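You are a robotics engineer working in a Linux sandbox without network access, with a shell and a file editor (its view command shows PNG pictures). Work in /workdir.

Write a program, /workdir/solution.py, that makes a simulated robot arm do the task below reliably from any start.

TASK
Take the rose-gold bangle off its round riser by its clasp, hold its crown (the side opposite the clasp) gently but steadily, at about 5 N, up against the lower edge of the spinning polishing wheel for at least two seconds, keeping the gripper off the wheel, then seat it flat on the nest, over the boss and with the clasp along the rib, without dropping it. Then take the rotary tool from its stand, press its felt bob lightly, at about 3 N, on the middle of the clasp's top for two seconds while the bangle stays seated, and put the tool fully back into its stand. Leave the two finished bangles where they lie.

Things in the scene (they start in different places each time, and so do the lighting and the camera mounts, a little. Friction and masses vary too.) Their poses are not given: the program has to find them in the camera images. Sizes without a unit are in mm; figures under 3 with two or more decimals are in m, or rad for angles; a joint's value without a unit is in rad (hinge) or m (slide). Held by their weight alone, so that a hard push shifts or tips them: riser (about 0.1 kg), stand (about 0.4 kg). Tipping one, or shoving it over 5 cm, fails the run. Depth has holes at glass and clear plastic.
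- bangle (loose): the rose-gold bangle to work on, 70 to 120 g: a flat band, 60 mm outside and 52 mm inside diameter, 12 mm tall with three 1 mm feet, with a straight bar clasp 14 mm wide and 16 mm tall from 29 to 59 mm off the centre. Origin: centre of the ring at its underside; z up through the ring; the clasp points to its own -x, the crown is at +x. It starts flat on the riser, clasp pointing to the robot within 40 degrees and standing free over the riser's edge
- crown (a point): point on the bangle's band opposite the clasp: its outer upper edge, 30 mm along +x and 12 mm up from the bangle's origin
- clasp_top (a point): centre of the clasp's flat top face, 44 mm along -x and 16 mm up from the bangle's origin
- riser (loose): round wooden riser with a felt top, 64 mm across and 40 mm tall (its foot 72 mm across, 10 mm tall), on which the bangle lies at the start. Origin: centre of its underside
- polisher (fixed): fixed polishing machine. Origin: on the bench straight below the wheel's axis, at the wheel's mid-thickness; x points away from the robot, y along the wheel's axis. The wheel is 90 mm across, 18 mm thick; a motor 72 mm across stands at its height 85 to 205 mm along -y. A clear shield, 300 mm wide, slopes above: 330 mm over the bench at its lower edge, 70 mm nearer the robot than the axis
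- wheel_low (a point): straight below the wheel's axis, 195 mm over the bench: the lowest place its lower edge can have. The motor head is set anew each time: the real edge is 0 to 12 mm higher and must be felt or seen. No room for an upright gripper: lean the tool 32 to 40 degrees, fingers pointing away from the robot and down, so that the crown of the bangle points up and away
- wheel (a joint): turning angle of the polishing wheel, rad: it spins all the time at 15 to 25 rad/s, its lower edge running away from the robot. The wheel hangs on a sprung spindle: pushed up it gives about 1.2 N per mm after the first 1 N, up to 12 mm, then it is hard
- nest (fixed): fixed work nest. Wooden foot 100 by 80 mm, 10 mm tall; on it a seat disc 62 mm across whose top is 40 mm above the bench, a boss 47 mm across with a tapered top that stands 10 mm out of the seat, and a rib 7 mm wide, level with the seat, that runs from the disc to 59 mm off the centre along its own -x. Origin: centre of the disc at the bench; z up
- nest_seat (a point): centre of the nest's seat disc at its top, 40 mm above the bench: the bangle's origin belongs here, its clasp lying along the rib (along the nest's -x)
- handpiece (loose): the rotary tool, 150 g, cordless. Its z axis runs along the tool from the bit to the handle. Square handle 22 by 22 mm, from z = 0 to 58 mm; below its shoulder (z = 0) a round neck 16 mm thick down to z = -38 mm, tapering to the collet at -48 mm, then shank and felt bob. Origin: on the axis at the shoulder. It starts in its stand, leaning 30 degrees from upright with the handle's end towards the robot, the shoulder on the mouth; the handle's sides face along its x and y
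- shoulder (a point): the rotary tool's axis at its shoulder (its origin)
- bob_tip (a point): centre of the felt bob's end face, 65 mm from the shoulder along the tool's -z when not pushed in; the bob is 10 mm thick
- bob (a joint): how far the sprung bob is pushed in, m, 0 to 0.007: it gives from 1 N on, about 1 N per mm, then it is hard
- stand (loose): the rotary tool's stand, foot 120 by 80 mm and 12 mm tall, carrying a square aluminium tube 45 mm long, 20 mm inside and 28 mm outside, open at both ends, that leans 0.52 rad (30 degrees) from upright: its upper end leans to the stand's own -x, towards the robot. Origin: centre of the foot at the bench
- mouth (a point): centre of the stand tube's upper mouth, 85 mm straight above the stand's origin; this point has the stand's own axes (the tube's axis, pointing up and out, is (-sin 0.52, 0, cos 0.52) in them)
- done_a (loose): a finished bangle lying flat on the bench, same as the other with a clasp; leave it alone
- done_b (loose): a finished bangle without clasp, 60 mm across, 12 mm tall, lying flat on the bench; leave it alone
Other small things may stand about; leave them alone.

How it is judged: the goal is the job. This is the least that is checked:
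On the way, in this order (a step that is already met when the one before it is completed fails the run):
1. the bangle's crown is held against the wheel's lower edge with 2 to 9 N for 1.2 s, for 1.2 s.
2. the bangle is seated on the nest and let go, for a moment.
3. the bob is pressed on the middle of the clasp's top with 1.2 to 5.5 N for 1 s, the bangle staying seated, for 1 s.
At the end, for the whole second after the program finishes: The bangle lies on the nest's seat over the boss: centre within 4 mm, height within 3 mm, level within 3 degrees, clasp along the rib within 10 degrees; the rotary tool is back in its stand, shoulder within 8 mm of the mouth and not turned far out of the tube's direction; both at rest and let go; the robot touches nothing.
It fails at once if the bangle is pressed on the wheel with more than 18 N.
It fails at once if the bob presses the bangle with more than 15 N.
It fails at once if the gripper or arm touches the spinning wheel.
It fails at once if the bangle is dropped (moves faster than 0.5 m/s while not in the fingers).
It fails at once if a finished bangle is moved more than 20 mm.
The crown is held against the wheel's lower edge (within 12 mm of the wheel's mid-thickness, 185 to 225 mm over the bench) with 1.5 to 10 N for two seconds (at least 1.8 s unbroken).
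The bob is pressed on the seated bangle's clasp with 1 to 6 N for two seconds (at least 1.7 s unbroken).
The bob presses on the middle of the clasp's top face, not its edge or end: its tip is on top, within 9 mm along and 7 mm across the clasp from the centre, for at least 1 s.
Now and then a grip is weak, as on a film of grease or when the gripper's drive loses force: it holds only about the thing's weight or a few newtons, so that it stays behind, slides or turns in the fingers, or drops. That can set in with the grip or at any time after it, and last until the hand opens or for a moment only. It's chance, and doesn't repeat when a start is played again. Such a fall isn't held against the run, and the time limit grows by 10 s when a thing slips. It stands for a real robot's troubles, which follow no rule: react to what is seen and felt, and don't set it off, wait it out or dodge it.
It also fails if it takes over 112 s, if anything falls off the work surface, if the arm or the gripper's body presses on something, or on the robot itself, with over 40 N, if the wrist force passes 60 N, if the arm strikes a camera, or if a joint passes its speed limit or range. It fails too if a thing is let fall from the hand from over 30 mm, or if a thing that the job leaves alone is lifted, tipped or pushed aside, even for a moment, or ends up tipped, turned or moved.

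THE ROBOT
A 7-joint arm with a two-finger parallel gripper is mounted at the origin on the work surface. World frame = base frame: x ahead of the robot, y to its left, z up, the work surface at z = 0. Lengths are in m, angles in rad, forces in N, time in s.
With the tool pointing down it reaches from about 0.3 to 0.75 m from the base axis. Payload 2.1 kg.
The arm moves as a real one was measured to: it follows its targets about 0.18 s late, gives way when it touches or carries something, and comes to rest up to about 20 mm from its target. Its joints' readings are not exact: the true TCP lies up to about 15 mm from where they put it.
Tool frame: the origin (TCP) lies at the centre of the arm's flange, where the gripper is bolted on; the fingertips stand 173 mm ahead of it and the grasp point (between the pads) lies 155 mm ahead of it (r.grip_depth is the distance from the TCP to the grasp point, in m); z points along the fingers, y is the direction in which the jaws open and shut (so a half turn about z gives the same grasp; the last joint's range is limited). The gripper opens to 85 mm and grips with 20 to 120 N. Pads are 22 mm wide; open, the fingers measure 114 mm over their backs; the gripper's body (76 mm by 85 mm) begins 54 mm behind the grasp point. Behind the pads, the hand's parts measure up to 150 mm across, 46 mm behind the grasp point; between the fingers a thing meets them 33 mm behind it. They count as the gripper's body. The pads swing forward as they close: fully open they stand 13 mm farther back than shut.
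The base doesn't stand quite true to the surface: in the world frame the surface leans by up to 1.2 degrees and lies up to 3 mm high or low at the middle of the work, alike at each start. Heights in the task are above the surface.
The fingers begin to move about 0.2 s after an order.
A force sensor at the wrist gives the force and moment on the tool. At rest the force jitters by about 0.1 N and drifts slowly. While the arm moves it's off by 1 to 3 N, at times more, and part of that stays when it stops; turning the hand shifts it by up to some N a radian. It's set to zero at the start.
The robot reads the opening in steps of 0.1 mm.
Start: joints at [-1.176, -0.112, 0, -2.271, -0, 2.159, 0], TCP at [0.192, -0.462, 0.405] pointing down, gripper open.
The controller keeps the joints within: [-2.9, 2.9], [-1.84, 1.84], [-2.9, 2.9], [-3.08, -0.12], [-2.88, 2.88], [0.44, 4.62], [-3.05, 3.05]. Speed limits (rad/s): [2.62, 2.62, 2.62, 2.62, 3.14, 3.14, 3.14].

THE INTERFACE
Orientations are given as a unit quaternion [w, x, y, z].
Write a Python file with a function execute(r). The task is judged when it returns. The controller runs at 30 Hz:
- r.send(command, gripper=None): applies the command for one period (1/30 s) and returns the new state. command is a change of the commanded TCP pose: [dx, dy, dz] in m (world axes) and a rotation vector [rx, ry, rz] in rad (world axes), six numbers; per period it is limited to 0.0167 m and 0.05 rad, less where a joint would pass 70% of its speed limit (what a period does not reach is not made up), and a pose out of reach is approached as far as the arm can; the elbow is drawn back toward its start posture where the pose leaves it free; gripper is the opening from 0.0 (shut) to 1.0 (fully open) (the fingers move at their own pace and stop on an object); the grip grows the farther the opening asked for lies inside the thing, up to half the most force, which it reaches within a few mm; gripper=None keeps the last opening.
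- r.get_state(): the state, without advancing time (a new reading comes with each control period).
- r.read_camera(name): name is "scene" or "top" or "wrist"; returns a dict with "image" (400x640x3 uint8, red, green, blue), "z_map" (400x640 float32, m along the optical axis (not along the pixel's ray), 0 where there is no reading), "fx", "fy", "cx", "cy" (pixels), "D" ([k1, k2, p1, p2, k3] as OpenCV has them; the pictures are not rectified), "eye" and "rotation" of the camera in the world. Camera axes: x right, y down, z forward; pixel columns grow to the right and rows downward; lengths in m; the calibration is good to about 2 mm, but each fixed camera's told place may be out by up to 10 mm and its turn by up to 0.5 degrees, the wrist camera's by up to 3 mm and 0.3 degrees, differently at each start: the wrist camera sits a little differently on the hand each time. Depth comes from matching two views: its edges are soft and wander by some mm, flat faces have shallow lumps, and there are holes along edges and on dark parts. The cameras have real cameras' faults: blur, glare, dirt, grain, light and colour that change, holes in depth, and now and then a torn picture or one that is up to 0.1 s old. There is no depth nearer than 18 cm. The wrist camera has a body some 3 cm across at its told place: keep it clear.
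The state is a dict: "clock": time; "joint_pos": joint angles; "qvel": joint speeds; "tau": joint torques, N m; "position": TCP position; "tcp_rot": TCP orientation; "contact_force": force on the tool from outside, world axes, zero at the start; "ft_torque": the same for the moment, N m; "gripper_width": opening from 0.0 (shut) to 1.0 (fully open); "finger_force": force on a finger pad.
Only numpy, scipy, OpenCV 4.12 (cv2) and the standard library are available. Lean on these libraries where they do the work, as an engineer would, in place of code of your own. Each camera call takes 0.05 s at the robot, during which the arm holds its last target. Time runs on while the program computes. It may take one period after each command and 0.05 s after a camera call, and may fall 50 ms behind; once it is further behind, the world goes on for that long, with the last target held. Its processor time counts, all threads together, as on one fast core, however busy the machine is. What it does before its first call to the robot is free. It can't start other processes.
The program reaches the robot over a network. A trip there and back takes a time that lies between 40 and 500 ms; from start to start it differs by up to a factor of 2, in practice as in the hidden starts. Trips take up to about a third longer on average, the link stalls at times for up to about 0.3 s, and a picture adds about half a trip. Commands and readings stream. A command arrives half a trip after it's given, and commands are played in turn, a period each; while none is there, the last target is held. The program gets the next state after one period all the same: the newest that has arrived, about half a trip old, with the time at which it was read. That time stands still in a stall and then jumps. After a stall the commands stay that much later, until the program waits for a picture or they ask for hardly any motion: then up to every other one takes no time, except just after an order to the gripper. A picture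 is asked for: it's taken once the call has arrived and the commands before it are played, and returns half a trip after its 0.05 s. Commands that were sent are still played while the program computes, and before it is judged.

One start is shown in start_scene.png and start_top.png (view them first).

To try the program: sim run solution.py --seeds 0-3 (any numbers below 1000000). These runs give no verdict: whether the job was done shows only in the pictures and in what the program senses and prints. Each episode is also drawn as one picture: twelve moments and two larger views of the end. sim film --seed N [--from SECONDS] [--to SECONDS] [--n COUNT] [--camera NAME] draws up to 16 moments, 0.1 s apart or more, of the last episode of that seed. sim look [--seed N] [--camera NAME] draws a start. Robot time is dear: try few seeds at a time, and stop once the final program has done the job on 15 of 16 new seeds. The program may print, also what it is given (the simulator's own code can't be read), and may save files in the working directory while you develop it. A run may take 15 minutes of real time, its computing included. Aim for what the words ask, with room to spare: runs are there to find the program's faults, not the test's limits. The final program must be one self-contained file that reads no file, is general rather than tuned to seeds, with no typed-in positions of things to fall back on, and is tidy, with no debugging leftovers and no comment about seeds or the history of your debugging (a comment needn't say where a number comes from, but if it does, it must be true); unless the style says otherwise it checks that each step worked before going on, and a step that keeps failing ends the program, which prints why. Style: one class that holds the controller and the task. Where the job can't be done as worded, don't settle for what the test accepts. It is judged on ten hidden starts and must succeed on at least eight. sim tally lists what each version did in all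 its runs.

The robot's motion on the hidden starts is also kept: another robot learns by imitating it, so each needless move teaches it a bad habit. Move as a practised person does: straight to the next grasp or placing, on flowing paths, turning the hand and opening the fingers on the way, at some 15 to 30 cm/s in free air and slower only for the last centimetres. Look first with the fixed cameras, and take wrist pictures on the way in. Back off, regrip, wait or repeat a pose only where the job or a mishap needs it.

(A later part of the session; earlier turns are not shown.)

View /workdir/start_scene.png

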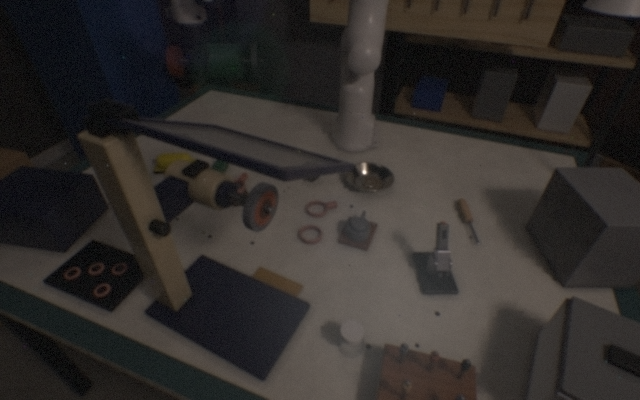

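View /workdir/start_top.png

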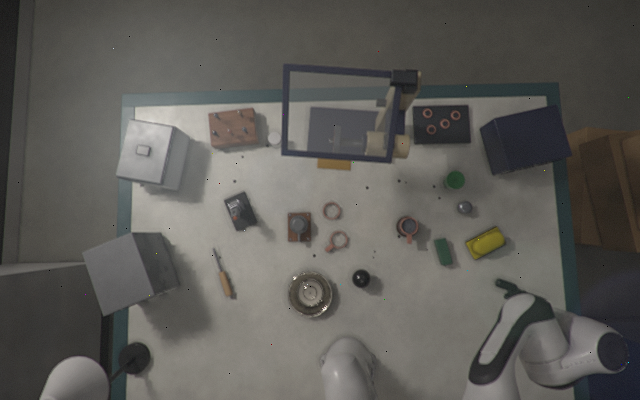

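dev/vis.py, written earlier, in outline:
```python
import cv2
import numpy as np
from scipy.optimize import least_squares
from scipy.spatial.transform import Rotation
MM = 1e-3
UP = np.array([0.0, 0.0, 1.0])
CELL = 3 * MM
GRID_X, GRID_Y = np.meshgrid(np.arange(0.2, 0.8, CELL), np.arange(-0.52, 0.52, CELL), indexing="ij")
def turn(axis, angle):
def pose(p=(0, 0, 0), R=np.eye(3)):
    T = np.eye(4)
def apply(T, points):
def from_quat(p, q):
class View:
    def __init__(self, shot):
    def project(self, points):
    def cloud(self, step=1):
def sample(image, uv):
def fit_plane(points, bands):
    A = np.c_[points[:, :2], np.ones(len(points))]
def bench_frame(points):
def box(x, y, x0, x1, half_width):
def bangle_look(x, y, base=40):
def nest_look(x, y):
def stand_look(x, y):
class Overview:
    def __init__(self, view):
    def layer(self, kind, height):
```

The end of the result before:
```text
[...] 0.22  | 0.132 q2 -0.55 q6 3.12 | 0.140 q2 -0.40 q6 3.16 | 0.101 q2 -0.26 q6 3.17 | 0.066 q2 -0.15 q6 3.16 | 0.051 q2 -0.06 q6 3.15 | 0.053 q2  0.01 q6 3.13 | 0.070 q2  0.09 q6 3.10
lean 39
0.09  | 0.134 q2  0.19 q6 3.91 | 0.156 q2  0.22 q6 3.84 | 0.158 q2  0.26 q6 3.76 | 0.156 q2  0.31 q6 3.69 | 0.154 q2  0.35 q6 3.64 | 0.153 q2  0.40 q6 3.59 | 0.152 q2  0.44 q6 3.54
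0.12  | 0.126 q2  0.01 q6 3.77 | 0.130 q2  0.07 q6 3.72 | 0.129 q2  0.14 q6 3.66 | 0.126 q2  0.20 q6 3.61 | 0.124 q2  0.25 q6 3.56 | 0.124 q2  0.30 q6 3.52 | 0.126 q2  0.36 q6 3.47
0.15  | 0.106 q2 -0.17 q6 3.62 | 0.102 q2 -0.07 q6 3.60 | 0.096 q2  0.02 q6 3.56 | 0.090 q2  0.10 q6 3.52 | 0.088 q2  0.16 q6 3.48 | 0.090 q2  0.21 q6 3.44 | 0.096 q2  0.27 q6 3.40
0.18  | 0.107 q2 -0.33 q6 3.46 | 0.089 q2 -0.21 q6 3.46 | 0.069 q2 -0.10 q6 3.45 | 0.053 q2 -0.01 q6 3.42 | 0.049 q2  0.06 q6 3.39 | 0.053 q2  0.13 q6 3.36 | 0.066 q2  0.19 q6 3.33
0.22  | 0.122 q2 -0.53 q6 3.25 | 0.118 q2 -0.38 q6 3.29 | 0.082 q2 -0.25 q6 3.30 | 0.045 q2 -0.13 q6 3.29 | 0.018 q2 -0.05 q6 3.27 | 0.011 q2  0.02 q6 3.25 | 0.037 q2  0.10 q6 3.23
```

```bash
cd /workdir; cat > dev/t8.py <<'E'
exec(open('dev/t7.py').read().split('for lean')[0])
G=pose([0,0,-.155])
def run(q,way):
    A=fk(q)[0]@np.linalg.inv(G);vm=0;sm=9;qm=np.zeros(7)
    for B,dur in way:
        d=diff(B,A);n=int(dur*30)
        for i in range(1,n+1):
            t=i/n;u=t*t*(3-2*t);T=pose(A[:3,3]+d[:3]*u,Rotation.from_rotvec(d[3:]*u).as_matrix()@A[:3,:3])@G
            p=q
            for it in range(2):
                F,J=fk(q);Ji=J.T@np.linalg.inv(J@J.T+1e-4*np.eye(6));q=q+Ji@diff(T,F)+(it==0)*(np.eye(7)-Ji@J)@(W*(Q0-q))
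            vm=max(vm,abs(q-p).max()*30);sm=min(sm,np.linalg.svd(J)[1][-1]);qm=np.maximum(qm,abs(q))
        A=B
    return 'v %.2f s %.3f'%(vm,sm),qm[[2,4]],q[[0,2,4,6]]
for off in(0,10,15):
  for x,y,yaw in((.49,.36,10),(.53,.36,10),(.49,.32,10),(.5,.33,20),(.52,.32,40)):
    H=pose([x,y,.085],turn('z',np.radians(yaw))@turn('y',-.52));Rg=turn('y',np.radians(off))@DOWN
    h=lambda z:H@pose([0,0,z],Rg)
    N=pose([.44,.18,.05],DOWN);q=ik(N@G,np.array([0.4,0,0,-2.3,0,2.5,0]));n=lambda z:pose([.44,.18,z],Rg)
    print(off,x,y,yaw,*run(q,[(pose([.44,.18,.16],DOWN),.8),(h(.11),1.3),(h(.11),.5),(h(.035),1.3),(h(.035),1),(h(.12),1),(n(.19),1.5),(n(.16),5),(n(.2),.5),(h(.12),1.5),(h(.12),1.5),(h(.035),3),(h(.1),1)]))
E
python3 dev/t8.py
```

```text
0 0.49 0.36 10 v 1.40 s 0.107 [0.2  1.17] [ 0.68 -0.02 -0.93  1.34]
0 0.53 0.36 10 v 1.31 s 0.110 [0.19 1.02] [ 0.73 -0.11 -0.85  1.22]
0 0.49 0.32 10 v 1.41 s 0.091 [0.24 1.27] [ 0.54  0.04 -0.96  1.3 ]
0 0.5 0.33 20 v 1.36 s 0.063 [0.18 1.23] [ 0.54 -0.01 -0.85  1.  ]
0 0.52 0.32 40 v 1.63 s 0.055 [0.31 0.93] [ 0.47  0.15  0.65 -0.73]
10 0.49 0.36 10 v 0.65 s 0.163 [0.16 0.53] [ 0.72 -0.02 -0.42  0.88]
10 0.53 0.36 10 v 0.62 s 0.183 [0.14 0.44] [ 0.71 -0.06 -0.37  0.79]
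10 0.49 0.32 10 v 0.66 s 0.140 [0.14 0.54] [ 0.62  0.   -0.41  0.81]
10 0.5 0.33 20 v 0.70 s 0.142 [0.12 0.37] [ 0.61 -0.01 -0.27  0.5 ]
10 0.52 0.32 40 v 0.83 s 0.156 [0.06 0.19] [ 0.5   0.04  0.17 -0.31]
15 0.49 0.36 10 v 0.64 s 0.209 [0.14 0.33] [ 0.7  -0.01 -0.26  0.74]
15 0.53 0.36 10 v 0.62 s 0.207 [0.12 0.27] [ 0.68 -0.03 -0.23  0.66]
15 0.49 0.32 10 v 0.66 s 0.193 [0.13 0.32] [ 0.62  0.01 -0.25  0.67]
15 0.5 0.33 20 v 0.68 s 0.200 [0.11 0.2 ] [ 0.61  0.01 -0.15  0.4 ]
15 0.52 0.32 40 v 0.74 s 0.209 [0.07 0.1 ] [ 0.5   0.03  0.09 -0.24]
```

```bash
cd /workdir; cat > dev/t9.py <<'E'
import sys,pickle; sys.path.insert(0,'dev')
from vis import *
rows=[]
for k in range(3):
    d=pickle.load(open(f'data/ex{k}.pkl','rb'));r=[]
    for n,T,p in(('b1',d['B'],[-.01,0,.05]),('n1',d['N'],[-.02,0,.03]),('s2',d['S'],[-.015,0,.06])):
        v=View(d['shots'][n][0]);u,w=v.project(apply(T,p)).astype(int)
        im=cv2.getRectSubPix(v.image[...,::-1].copy(),(240,240),(float(u),float(w)))
        im=(255*(im/np.percentile(im,99.5)).clip(0,1)**.7).astype(np.uint8)
        r.append(cv2.resize(im,None,fx=2.7,fy=2.7,interpolation=cv2.INTER_CUBIC))
    rows.append(np.hstack(r))
cv2.imwrite('data/a.png',np.vstack(rows))
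rows=[]
for k in range(8):
    d=pickle.load(open(f'data/grab{k}.pkl','rb'));im=d['wrist'][0]['image'][265:375,200:600,::-1]
    rows.append(cv2.resize(im,None,fx=2.3,fy=2.3,interpolation=cv2.INTER_CUBIC))
cv2.imwrite('data/b.png',np.vstack([np.hstack(rows[i:i+2]) for i in range(0,8,2)]))
E
python3 dev/t9.py
```

View /workdir/data/a.png

View /workdir/data/b.png

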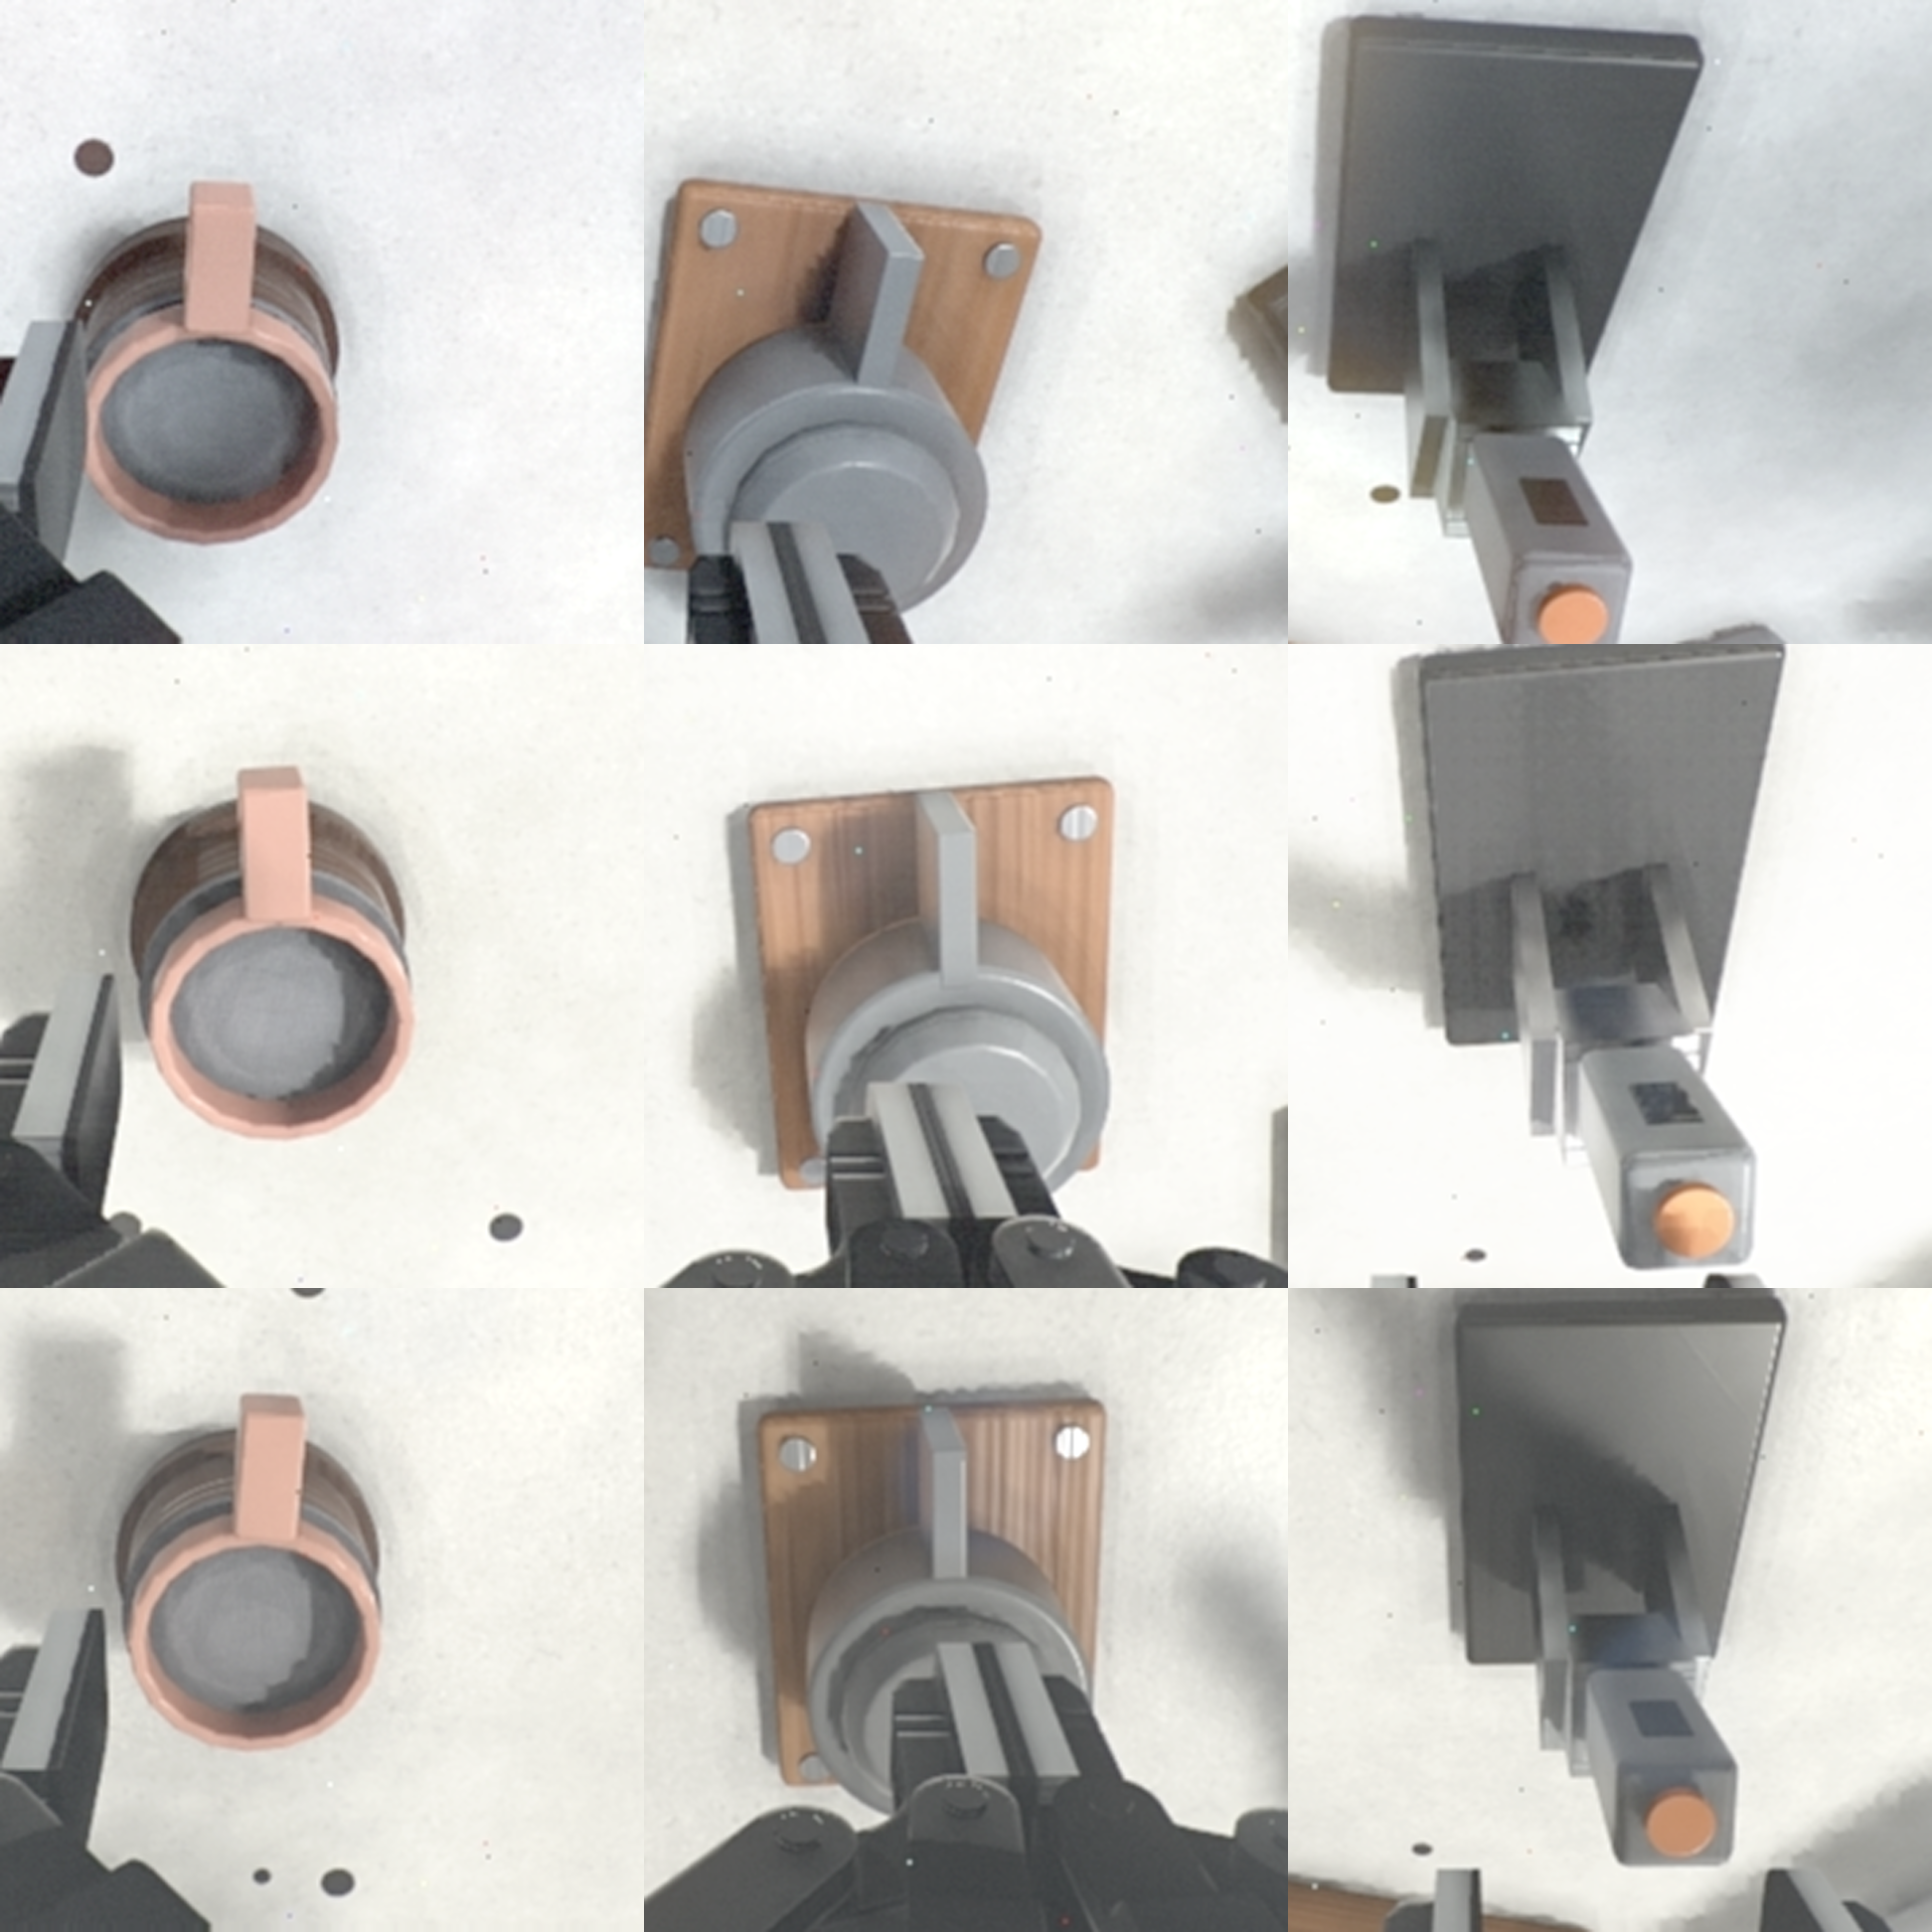

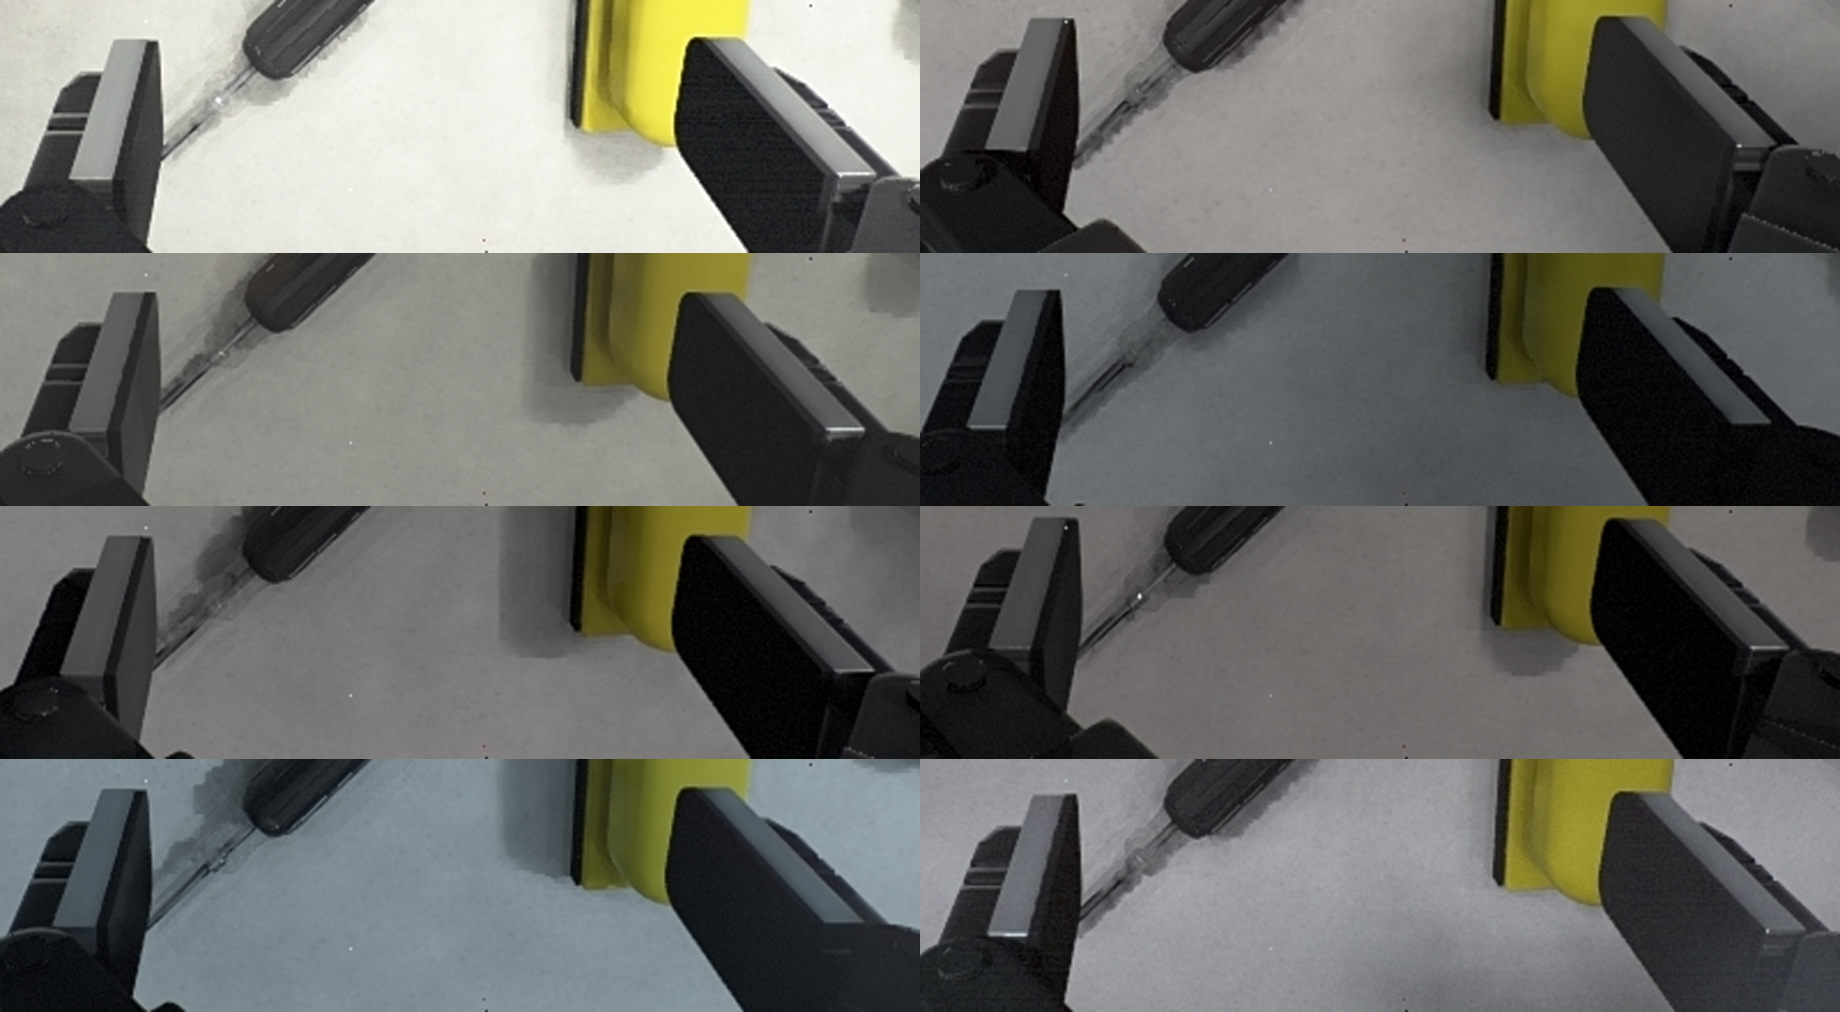

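```bash
cd /workdir; cat > dev/edge.py <<'E'
from vis import *
from scipy.ndimage import map_coordinates

def twist(x):
    return pose(x[:3], Rotation.from_rotvec(x[3:]).as_matrix())

class Prism:
    """Convex polygon (mm, anticlockwise) drawn out from z0 to z1, with points along its edges."""
    def __init__(self, corners, z0, z1, T=np.eye(4), solid=True, drawn=True, pitch=2.0):
        a = np.array(corners, float); b = np.roll(a, -1, 0)
        out = (b - a)[:, ::-1] * [1, -1] / np.linalg.norm(b - a, axis=1)[:, None]
        normals = np.r_[np.c_[out, np.zeros(len(a))], [UP, -UP]] @ T[:3, :3].T
        self.faces = (normals, np.r_[(out * a).sum(1), z1, -z0] * MM + normals @ T[:3, 3]) if solid else None
        lines = [(np.r_[p, z], np.r_[q, z]) for z in {z0, z1} for p, q in zip(a, b)]
        if len(a) == 4 and z1 > z0:
            lines += [(np.r_[p, z0], np.r_[p, z1]) for p in a]
        points, along = [], []
        for p, q in lines if drawn else []:
            length = np.linalg.norm(q - p)
            n = max(1, round(length / pitch))
            points += [p + (q - p) * (i + 0.5) / n for i in range(n)]
            along += [(q - p) / length] * n
        self.points = apply(T, np.reshape(points, (-1, 3)) * MM)
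        self.along = np.reshape(along, (-1, 3)) @ T[:3, :3].T

    def hides(self, points, eye):
        if self.faces is None:
            return np.zeros(len(points), bool)
        normals, offsets = self.faces
        gap = offsets - 0.3 * MM - points @ normals.T
        rate = (eye - points) @ normals.T
        t = gap / np.where(rate == 0, 1e-12, rate)
        return np.where(rate < 0, t, 0).max(1).clip(0) < np.where(rate >= 0, t, 1).min(1)

def block(x0, x1, y0, y1, z0, z1, **kw):
    return Prism([(x0, y0), (x1, y0), (x1, y1), (x0, y1)], z0, z1, **kw)

def disc(r, z0, z1, at=(0, 0), **kw):
    a = np.linspace(0, 2 * np.pi, max(12, int(2.5 * r)), endpoint=False)
    return Prism(np.c_[np.cos(a), np.sin(a)] * r + at, z0, z1, **kw)

class Edges:
    def __init__(self, view):
        self.view = view
        rgb = cv2.GaussianBlur(view.image.astype(np.float32), (0, 0), 0.9)
        grey = rgb.mean(-1) + 0.15 * float(rgb.mean()) + 3
        f = np.dstack([np.log(grey), 2.5 * (rgb[..., 0] - rgb[..., 1]) / grey, 1.5 * (rgb[..., 1] - rgb[..., 2]) / grey])
        gx, gy = (cv2.Sobel(f, cv2.CV_32F, *d, scale=1 / 8) for d in ((1, 0), (0, 1)))
        self.tensor = np.dstack([(gx * gx).sum(-1), (gx * gy).sum(-1), (gy * gy).sum(-1)])
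        self.floor = 0.02 + 1.5*float(np.sqrt(np.median(self.tensor[::4, ::4, 0])))

    def strength(self, uv, n):
        t = sample(self.tensor, uv)
        across = t[..., 0] * n[..., 0] ** 2 + 2 * t[..., 1] * n[..., 0] * n[..., 1] + t[..., 2] * n[..., 1] ** 2
        return np.sqrt(np.maximum(3 * across - 2 * (t[..., 0] + t[..., 2]), 0))

    def visible(self, model, T, screens):
        points, along = np.vstack([p.points for p in model]), np.vstack([p.along for p in model])
        uv = self.view.project(apply(T, points))
        keep = (uv > 4).all(1) & (uv < np.array(self.view.depth.shape[::-1]) - 5).all(1)
        for parts, frame in [(model, T), *screens]:
            back = np.linalg.inv(frame)
            for part in parts:
                keep[keep] = ~part.hides(apply(back @ T, points[keep]), apply(back, self.view.T[:3, 3]))
        return points[keep], along[keep]

    def outline(self, points, along, T):
        uv = self.view.project(apply(T, points))
        d = self.view.project(apply(T, points + along * MM)) - uv
        return uv, d[:, ::-1] * [1, -1] / (np.linalg.norm(d, axis=1, keepdims=True) + 1e-9)

    def search(self, model, T, spans, screens=()):
        """Best pose on a grid of six (reach, step) pairs."""
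        points, along = (a[::2] for a in self.visible(model, T, screens))
        axes = [np.arange(-round(r / s), round(r / s) + 1) * s for r, s in spans]
        shifts = np.stack(np.meshgrid(*axes[:3]), -1).reshape(-1, 3)
        best = (-1, T)
        for spin in np.stack(np.meshgrid(*axes[3:]), -1).reshape(-1, 3):
            turned = T @ twist(np.r_[0, 0, 0, spin])
            _, n = self.outline(points, along, turned)
            uv = self.view.project(apply(turned, points)[None].astype(np.float32) + (shifts @ T[:3, :3].T)[:, None].astype(np.float32))
            s = self.strength(uv, n.astype(np.float32))
            score = (s / (s + self.floor)).mean(1)
            if score.max() > best[0]:
                best = score.max(), pose(turned[:3, 3] + T[:3, :3] @ shifts[score.argmax()], turned[:3, :3])
        return best[1]

    def refine(self, model, T, spread, screens=()):
        spread = np.asarray(spread, float)
        x = np.zeros(6)
        for reach in (5, 4, 3, 2.5, 2.5):
            now = T @ twist(x * spread)
            points, along = self.visible(model, now, screens)
            if len(points) < 12:
                return T, 0.0
            uv, n = self.outline(points, along, now)
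            steps = np.arange(-reach, reach + 0.1, 0.25)
            s = self.strength(uv[:, None] + steps[:, None] * n[:, None], n[:, None])
            k = (s * np.exp(-0.5 * (steps / reach) ** 2)).argmax(1)
            top = s[np.arange(len(k)), k]
            weight = top / (top + self.floor) * (k > 0) * (k < len(steps) - 1)
            found = uv + steps[k, None] * n
            miss = lambda x: ((self.view.project(apply(T @ twist(x * spread), points)) - found) * n).sum(1)
            x = least_squares(lambda x: np.r_[weight * miss(x), x], x, loss="cauchy", f_scale=0.6, max_nfev=6).x
        self.last=(found,weight,miss(x))
        return T @ twist(x * spread), float(np.mean((weight > 0.4) & (abs(miss(x)) < 1.2)))

TUBE = pose([0, 0, 85 * MM], turn("y", -0.52))
BANGLE = [disc(30, 12, 12, solid=False), disc(26, 12, 12, solid=False), block(-59, -29, -7, 7, 0, 16)]
NEST = [block(-62, 38, -40, 40, 0, 10), disc(31, 10, 40), block(-59, -30, -3.5, 3.5, 10, 40), disc(23.5, 40, 44)]
FOOT = [block(-60, 60, -40, 40, 0, 12)]
HANDLE = [block(-11, 11, -11, 11, 0, 58), disc(6.5, 58, 61)]
STAND = FOOT + [block(-14, 14, -14, 14, -45, 0, T=TUBE, drawn=False), block(-11, 11, -11, 11, 0, 58, T=TUBE)]

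def hand(opening):
    half, tip = opening * 42.5, 173 - 13 * opening ** 2.3
    return [block(-13, 13, *sorted([s * half, s * (half + 16)]), tip - 40, tip + 2, drawn=False) for s in (-1, 1)] + [
        block(-20, 20, *sorted([s * (half-2), s * 70]), 60, tip - 40, drawn=False) for s in (-1, 1)]

def draw(E, model, T, screens=(), size=260, zoom=2.4):
    p, a = E.visible(model, T, screens); uv = E.view.project(apply(T, p))
    c = np.rint((uv.min(0) + uv.max(0)) / 2)
    im = cv2.getRectSubPix(E.view.image[..., ::-1].copy(), (size+1, size+1), tuple(map(float, c)))
    im = (255 * (im / np.percentile(im, 99.5)).clip(0, 1) ** .7).astype(np.uint8)
    im = cv2.resize(im, None, fx=zoom, fy=zoom, interpolation=cv2.INTER_CUBIC)
    for q in (uv - c + size / 2 + .5) * zoom - .5: cv2.circle(im, tuple(np.rint(q*16).astype(int)), 18, (0, 160, 0), -1, cv2.LINE_AA, 4)
    return im
E
cat > dev/t10.py <<'E'
import sys,pickle,time; sys.path.insert(0,'dev')
from edge import *
np.set_printoptions(precision=1,suppress=True,linewidth=160)
rows=[];D=np.radians(1)
for k in range(3):
    d=pickle.load(open(f'data/ex{k}.pkl','rb'));r=[]
    for n,T,M,h in(('b0',d['B'],BANGLE,.04),('b1',d['B'],BANGLE,.04),('b2',d['B'],BANGLE,.04),('n1',d['N'],NEST,0),('n2',d['N'],NEST,0),('s1',d['S'],STAND,0),('s2',d['S'],STAND,0)):
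        c,s,_=d['shots'][n];t0=time.process_time()
        v=View(c);E=Edges(v);b=bench_frame(v.cloud(3));scr=[(hand(s['gripper_width']),from_quat(s['position'],s['tcp_rot']))]
        T0=b@pose([T[0,3],T[1,3],h],turn('z',np.arctan2(T[1,0],T[0,0])))
        T1=E.search(M,T0,[(.027,.0015),(.027,.0015),(0,1),(0,1),(0,1),(9*D,3*D)],scr);t1=time.process_time()
        T2,q=E.refine(M,T1,[.01,.01,.005,.002,.002,.1],scr);X=np.linalg.inv(T0)@T2
        print(k,n,X[:3,3]*1e3,T2[:3,3]*1e3,np.degrees(Rotation.from_matrix(X[:3,:3]).as_rotvec()),round(q,2),round(t1-t0,2),round(time.process_time()-t1,2))
        if n in('b1','n1','s2'):r.append(draw(E,M,T2,scr))
    rows.append(np.hstack(r))
cv2.imwrite('data/a.png',np.vstack(rows))
E
OMP_NUM_THREADS=1 python3 dev/t10.py
```

View /workdir/data/a.png

```text
0 b0 [ 16.7 -28.6  -4.2] [ 467.9 -172.8   43.4] [-0.   0.  -4.2] 0.9 0.24 0.05
0 b1 [ 16.6 -28.6  -3.9] [ 467.7 -172.8   43.6] [-0.   0.  -4.2] 0.91 0.17 0.05
0 b2 [ 16.5 -26.4  -2.9] [ 467.5 -170.7   44.2] [ 0.  0. -4.] 0.82 0.15 0.05
0 n1 [ 23.3 -23.5  -0.2] [509.7 142.9   6.4] [-1.4 -2.  -2.8] 0.66 1.08 0.08
0 n2 [ 20.3 -22.9   0.1] [506.9 144.    6.3] [-1.8  0.  -2.3] 0.58 0.28 0.07
0 s1 [ 10.9 -28.9  -7.8] [519.5 320.6   3.8] [-0.4  0.5 -0.3] 0.82 0.26 0.07
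0 s2 [ 11.3 -23.1  -6.3] [516.4 325.5   6.4] [-0.5  1.1  0. ] 0.83 0.27 0.07
1 b0 [  2.8 -11.6  -2.9] [ 504.8 -187.5   43.6] [-0.   0.   1.8] 0.89 0.16 0.05
1 b1 [  2.8 -11.5  -2.8] [ 504.8 -187.4   43.7] [-0.   0.   1.8] 0.9 0.19 0.05
1 b2 [ 3.1 -9.3 -2. ] [ 504.4 -185.3   44.4] [0.  0.  2.1] 0.77 0.13 0.05
1 n1 [ 8.9 -3.1 -1.5] [467.1 177.5   6.5] [-0.9 -2.8  3. ] 0.74 0.36 0.12
1 n2 [ 7.1 -2.5 -2. ] [465.3 177.7   6.3] [-1.  -0.9  2.5] 0.67 0.33 0.11
1 s1 [ 1.   1.2 -5.8] [518.6 333.4   5.6] [-0.4  0.9  3.9] 0.84 0.6 0.11
1 s2 [-1.2  1.1 -5.2] [516.5 332.8   5.1] [-0.4  1.   4. ] 0.87 0.39 0.09
2 b0 [  2.9 -16.6  -3.6] [ 491.7 -224.1   42.3] [ 0.   0.  -4.8] 0.91 0.19 0.05
2 b1 [  2.7 -16.6  -3.3] [ 491.5 -224.1   42.7] [ 0.   0.  -4.6] 0.89 0.19 0.08
2 b2 [  2.8 -14.6  -2.8] [ 491.7 -222.2   42.9] [-0.   0.  -4.5] 0.85 0.21 0.05
2 n1 [ 4.6 -4.3 -3.4] [505.4 161.    4.8] [-0.4 -0.   1.3] 0.84 0.21 0.07
2 n2 [ 4.6 -2.4 -3.1] [504.9 162.9   5. ] [-0.  -1.5  2. ] 0.75 0.26 0.06
2 s1 [ 0.5  3.6 -6.2] [522.9 338.4   6.5] [0.  1.8 1.1] 0.67 0.56 0.06
2 s2 [ 4.8  4.7 -6. ] [526.3 341.2   5.7] [-0.3  0.9  1. ] 0.84 0.24 0.06
```

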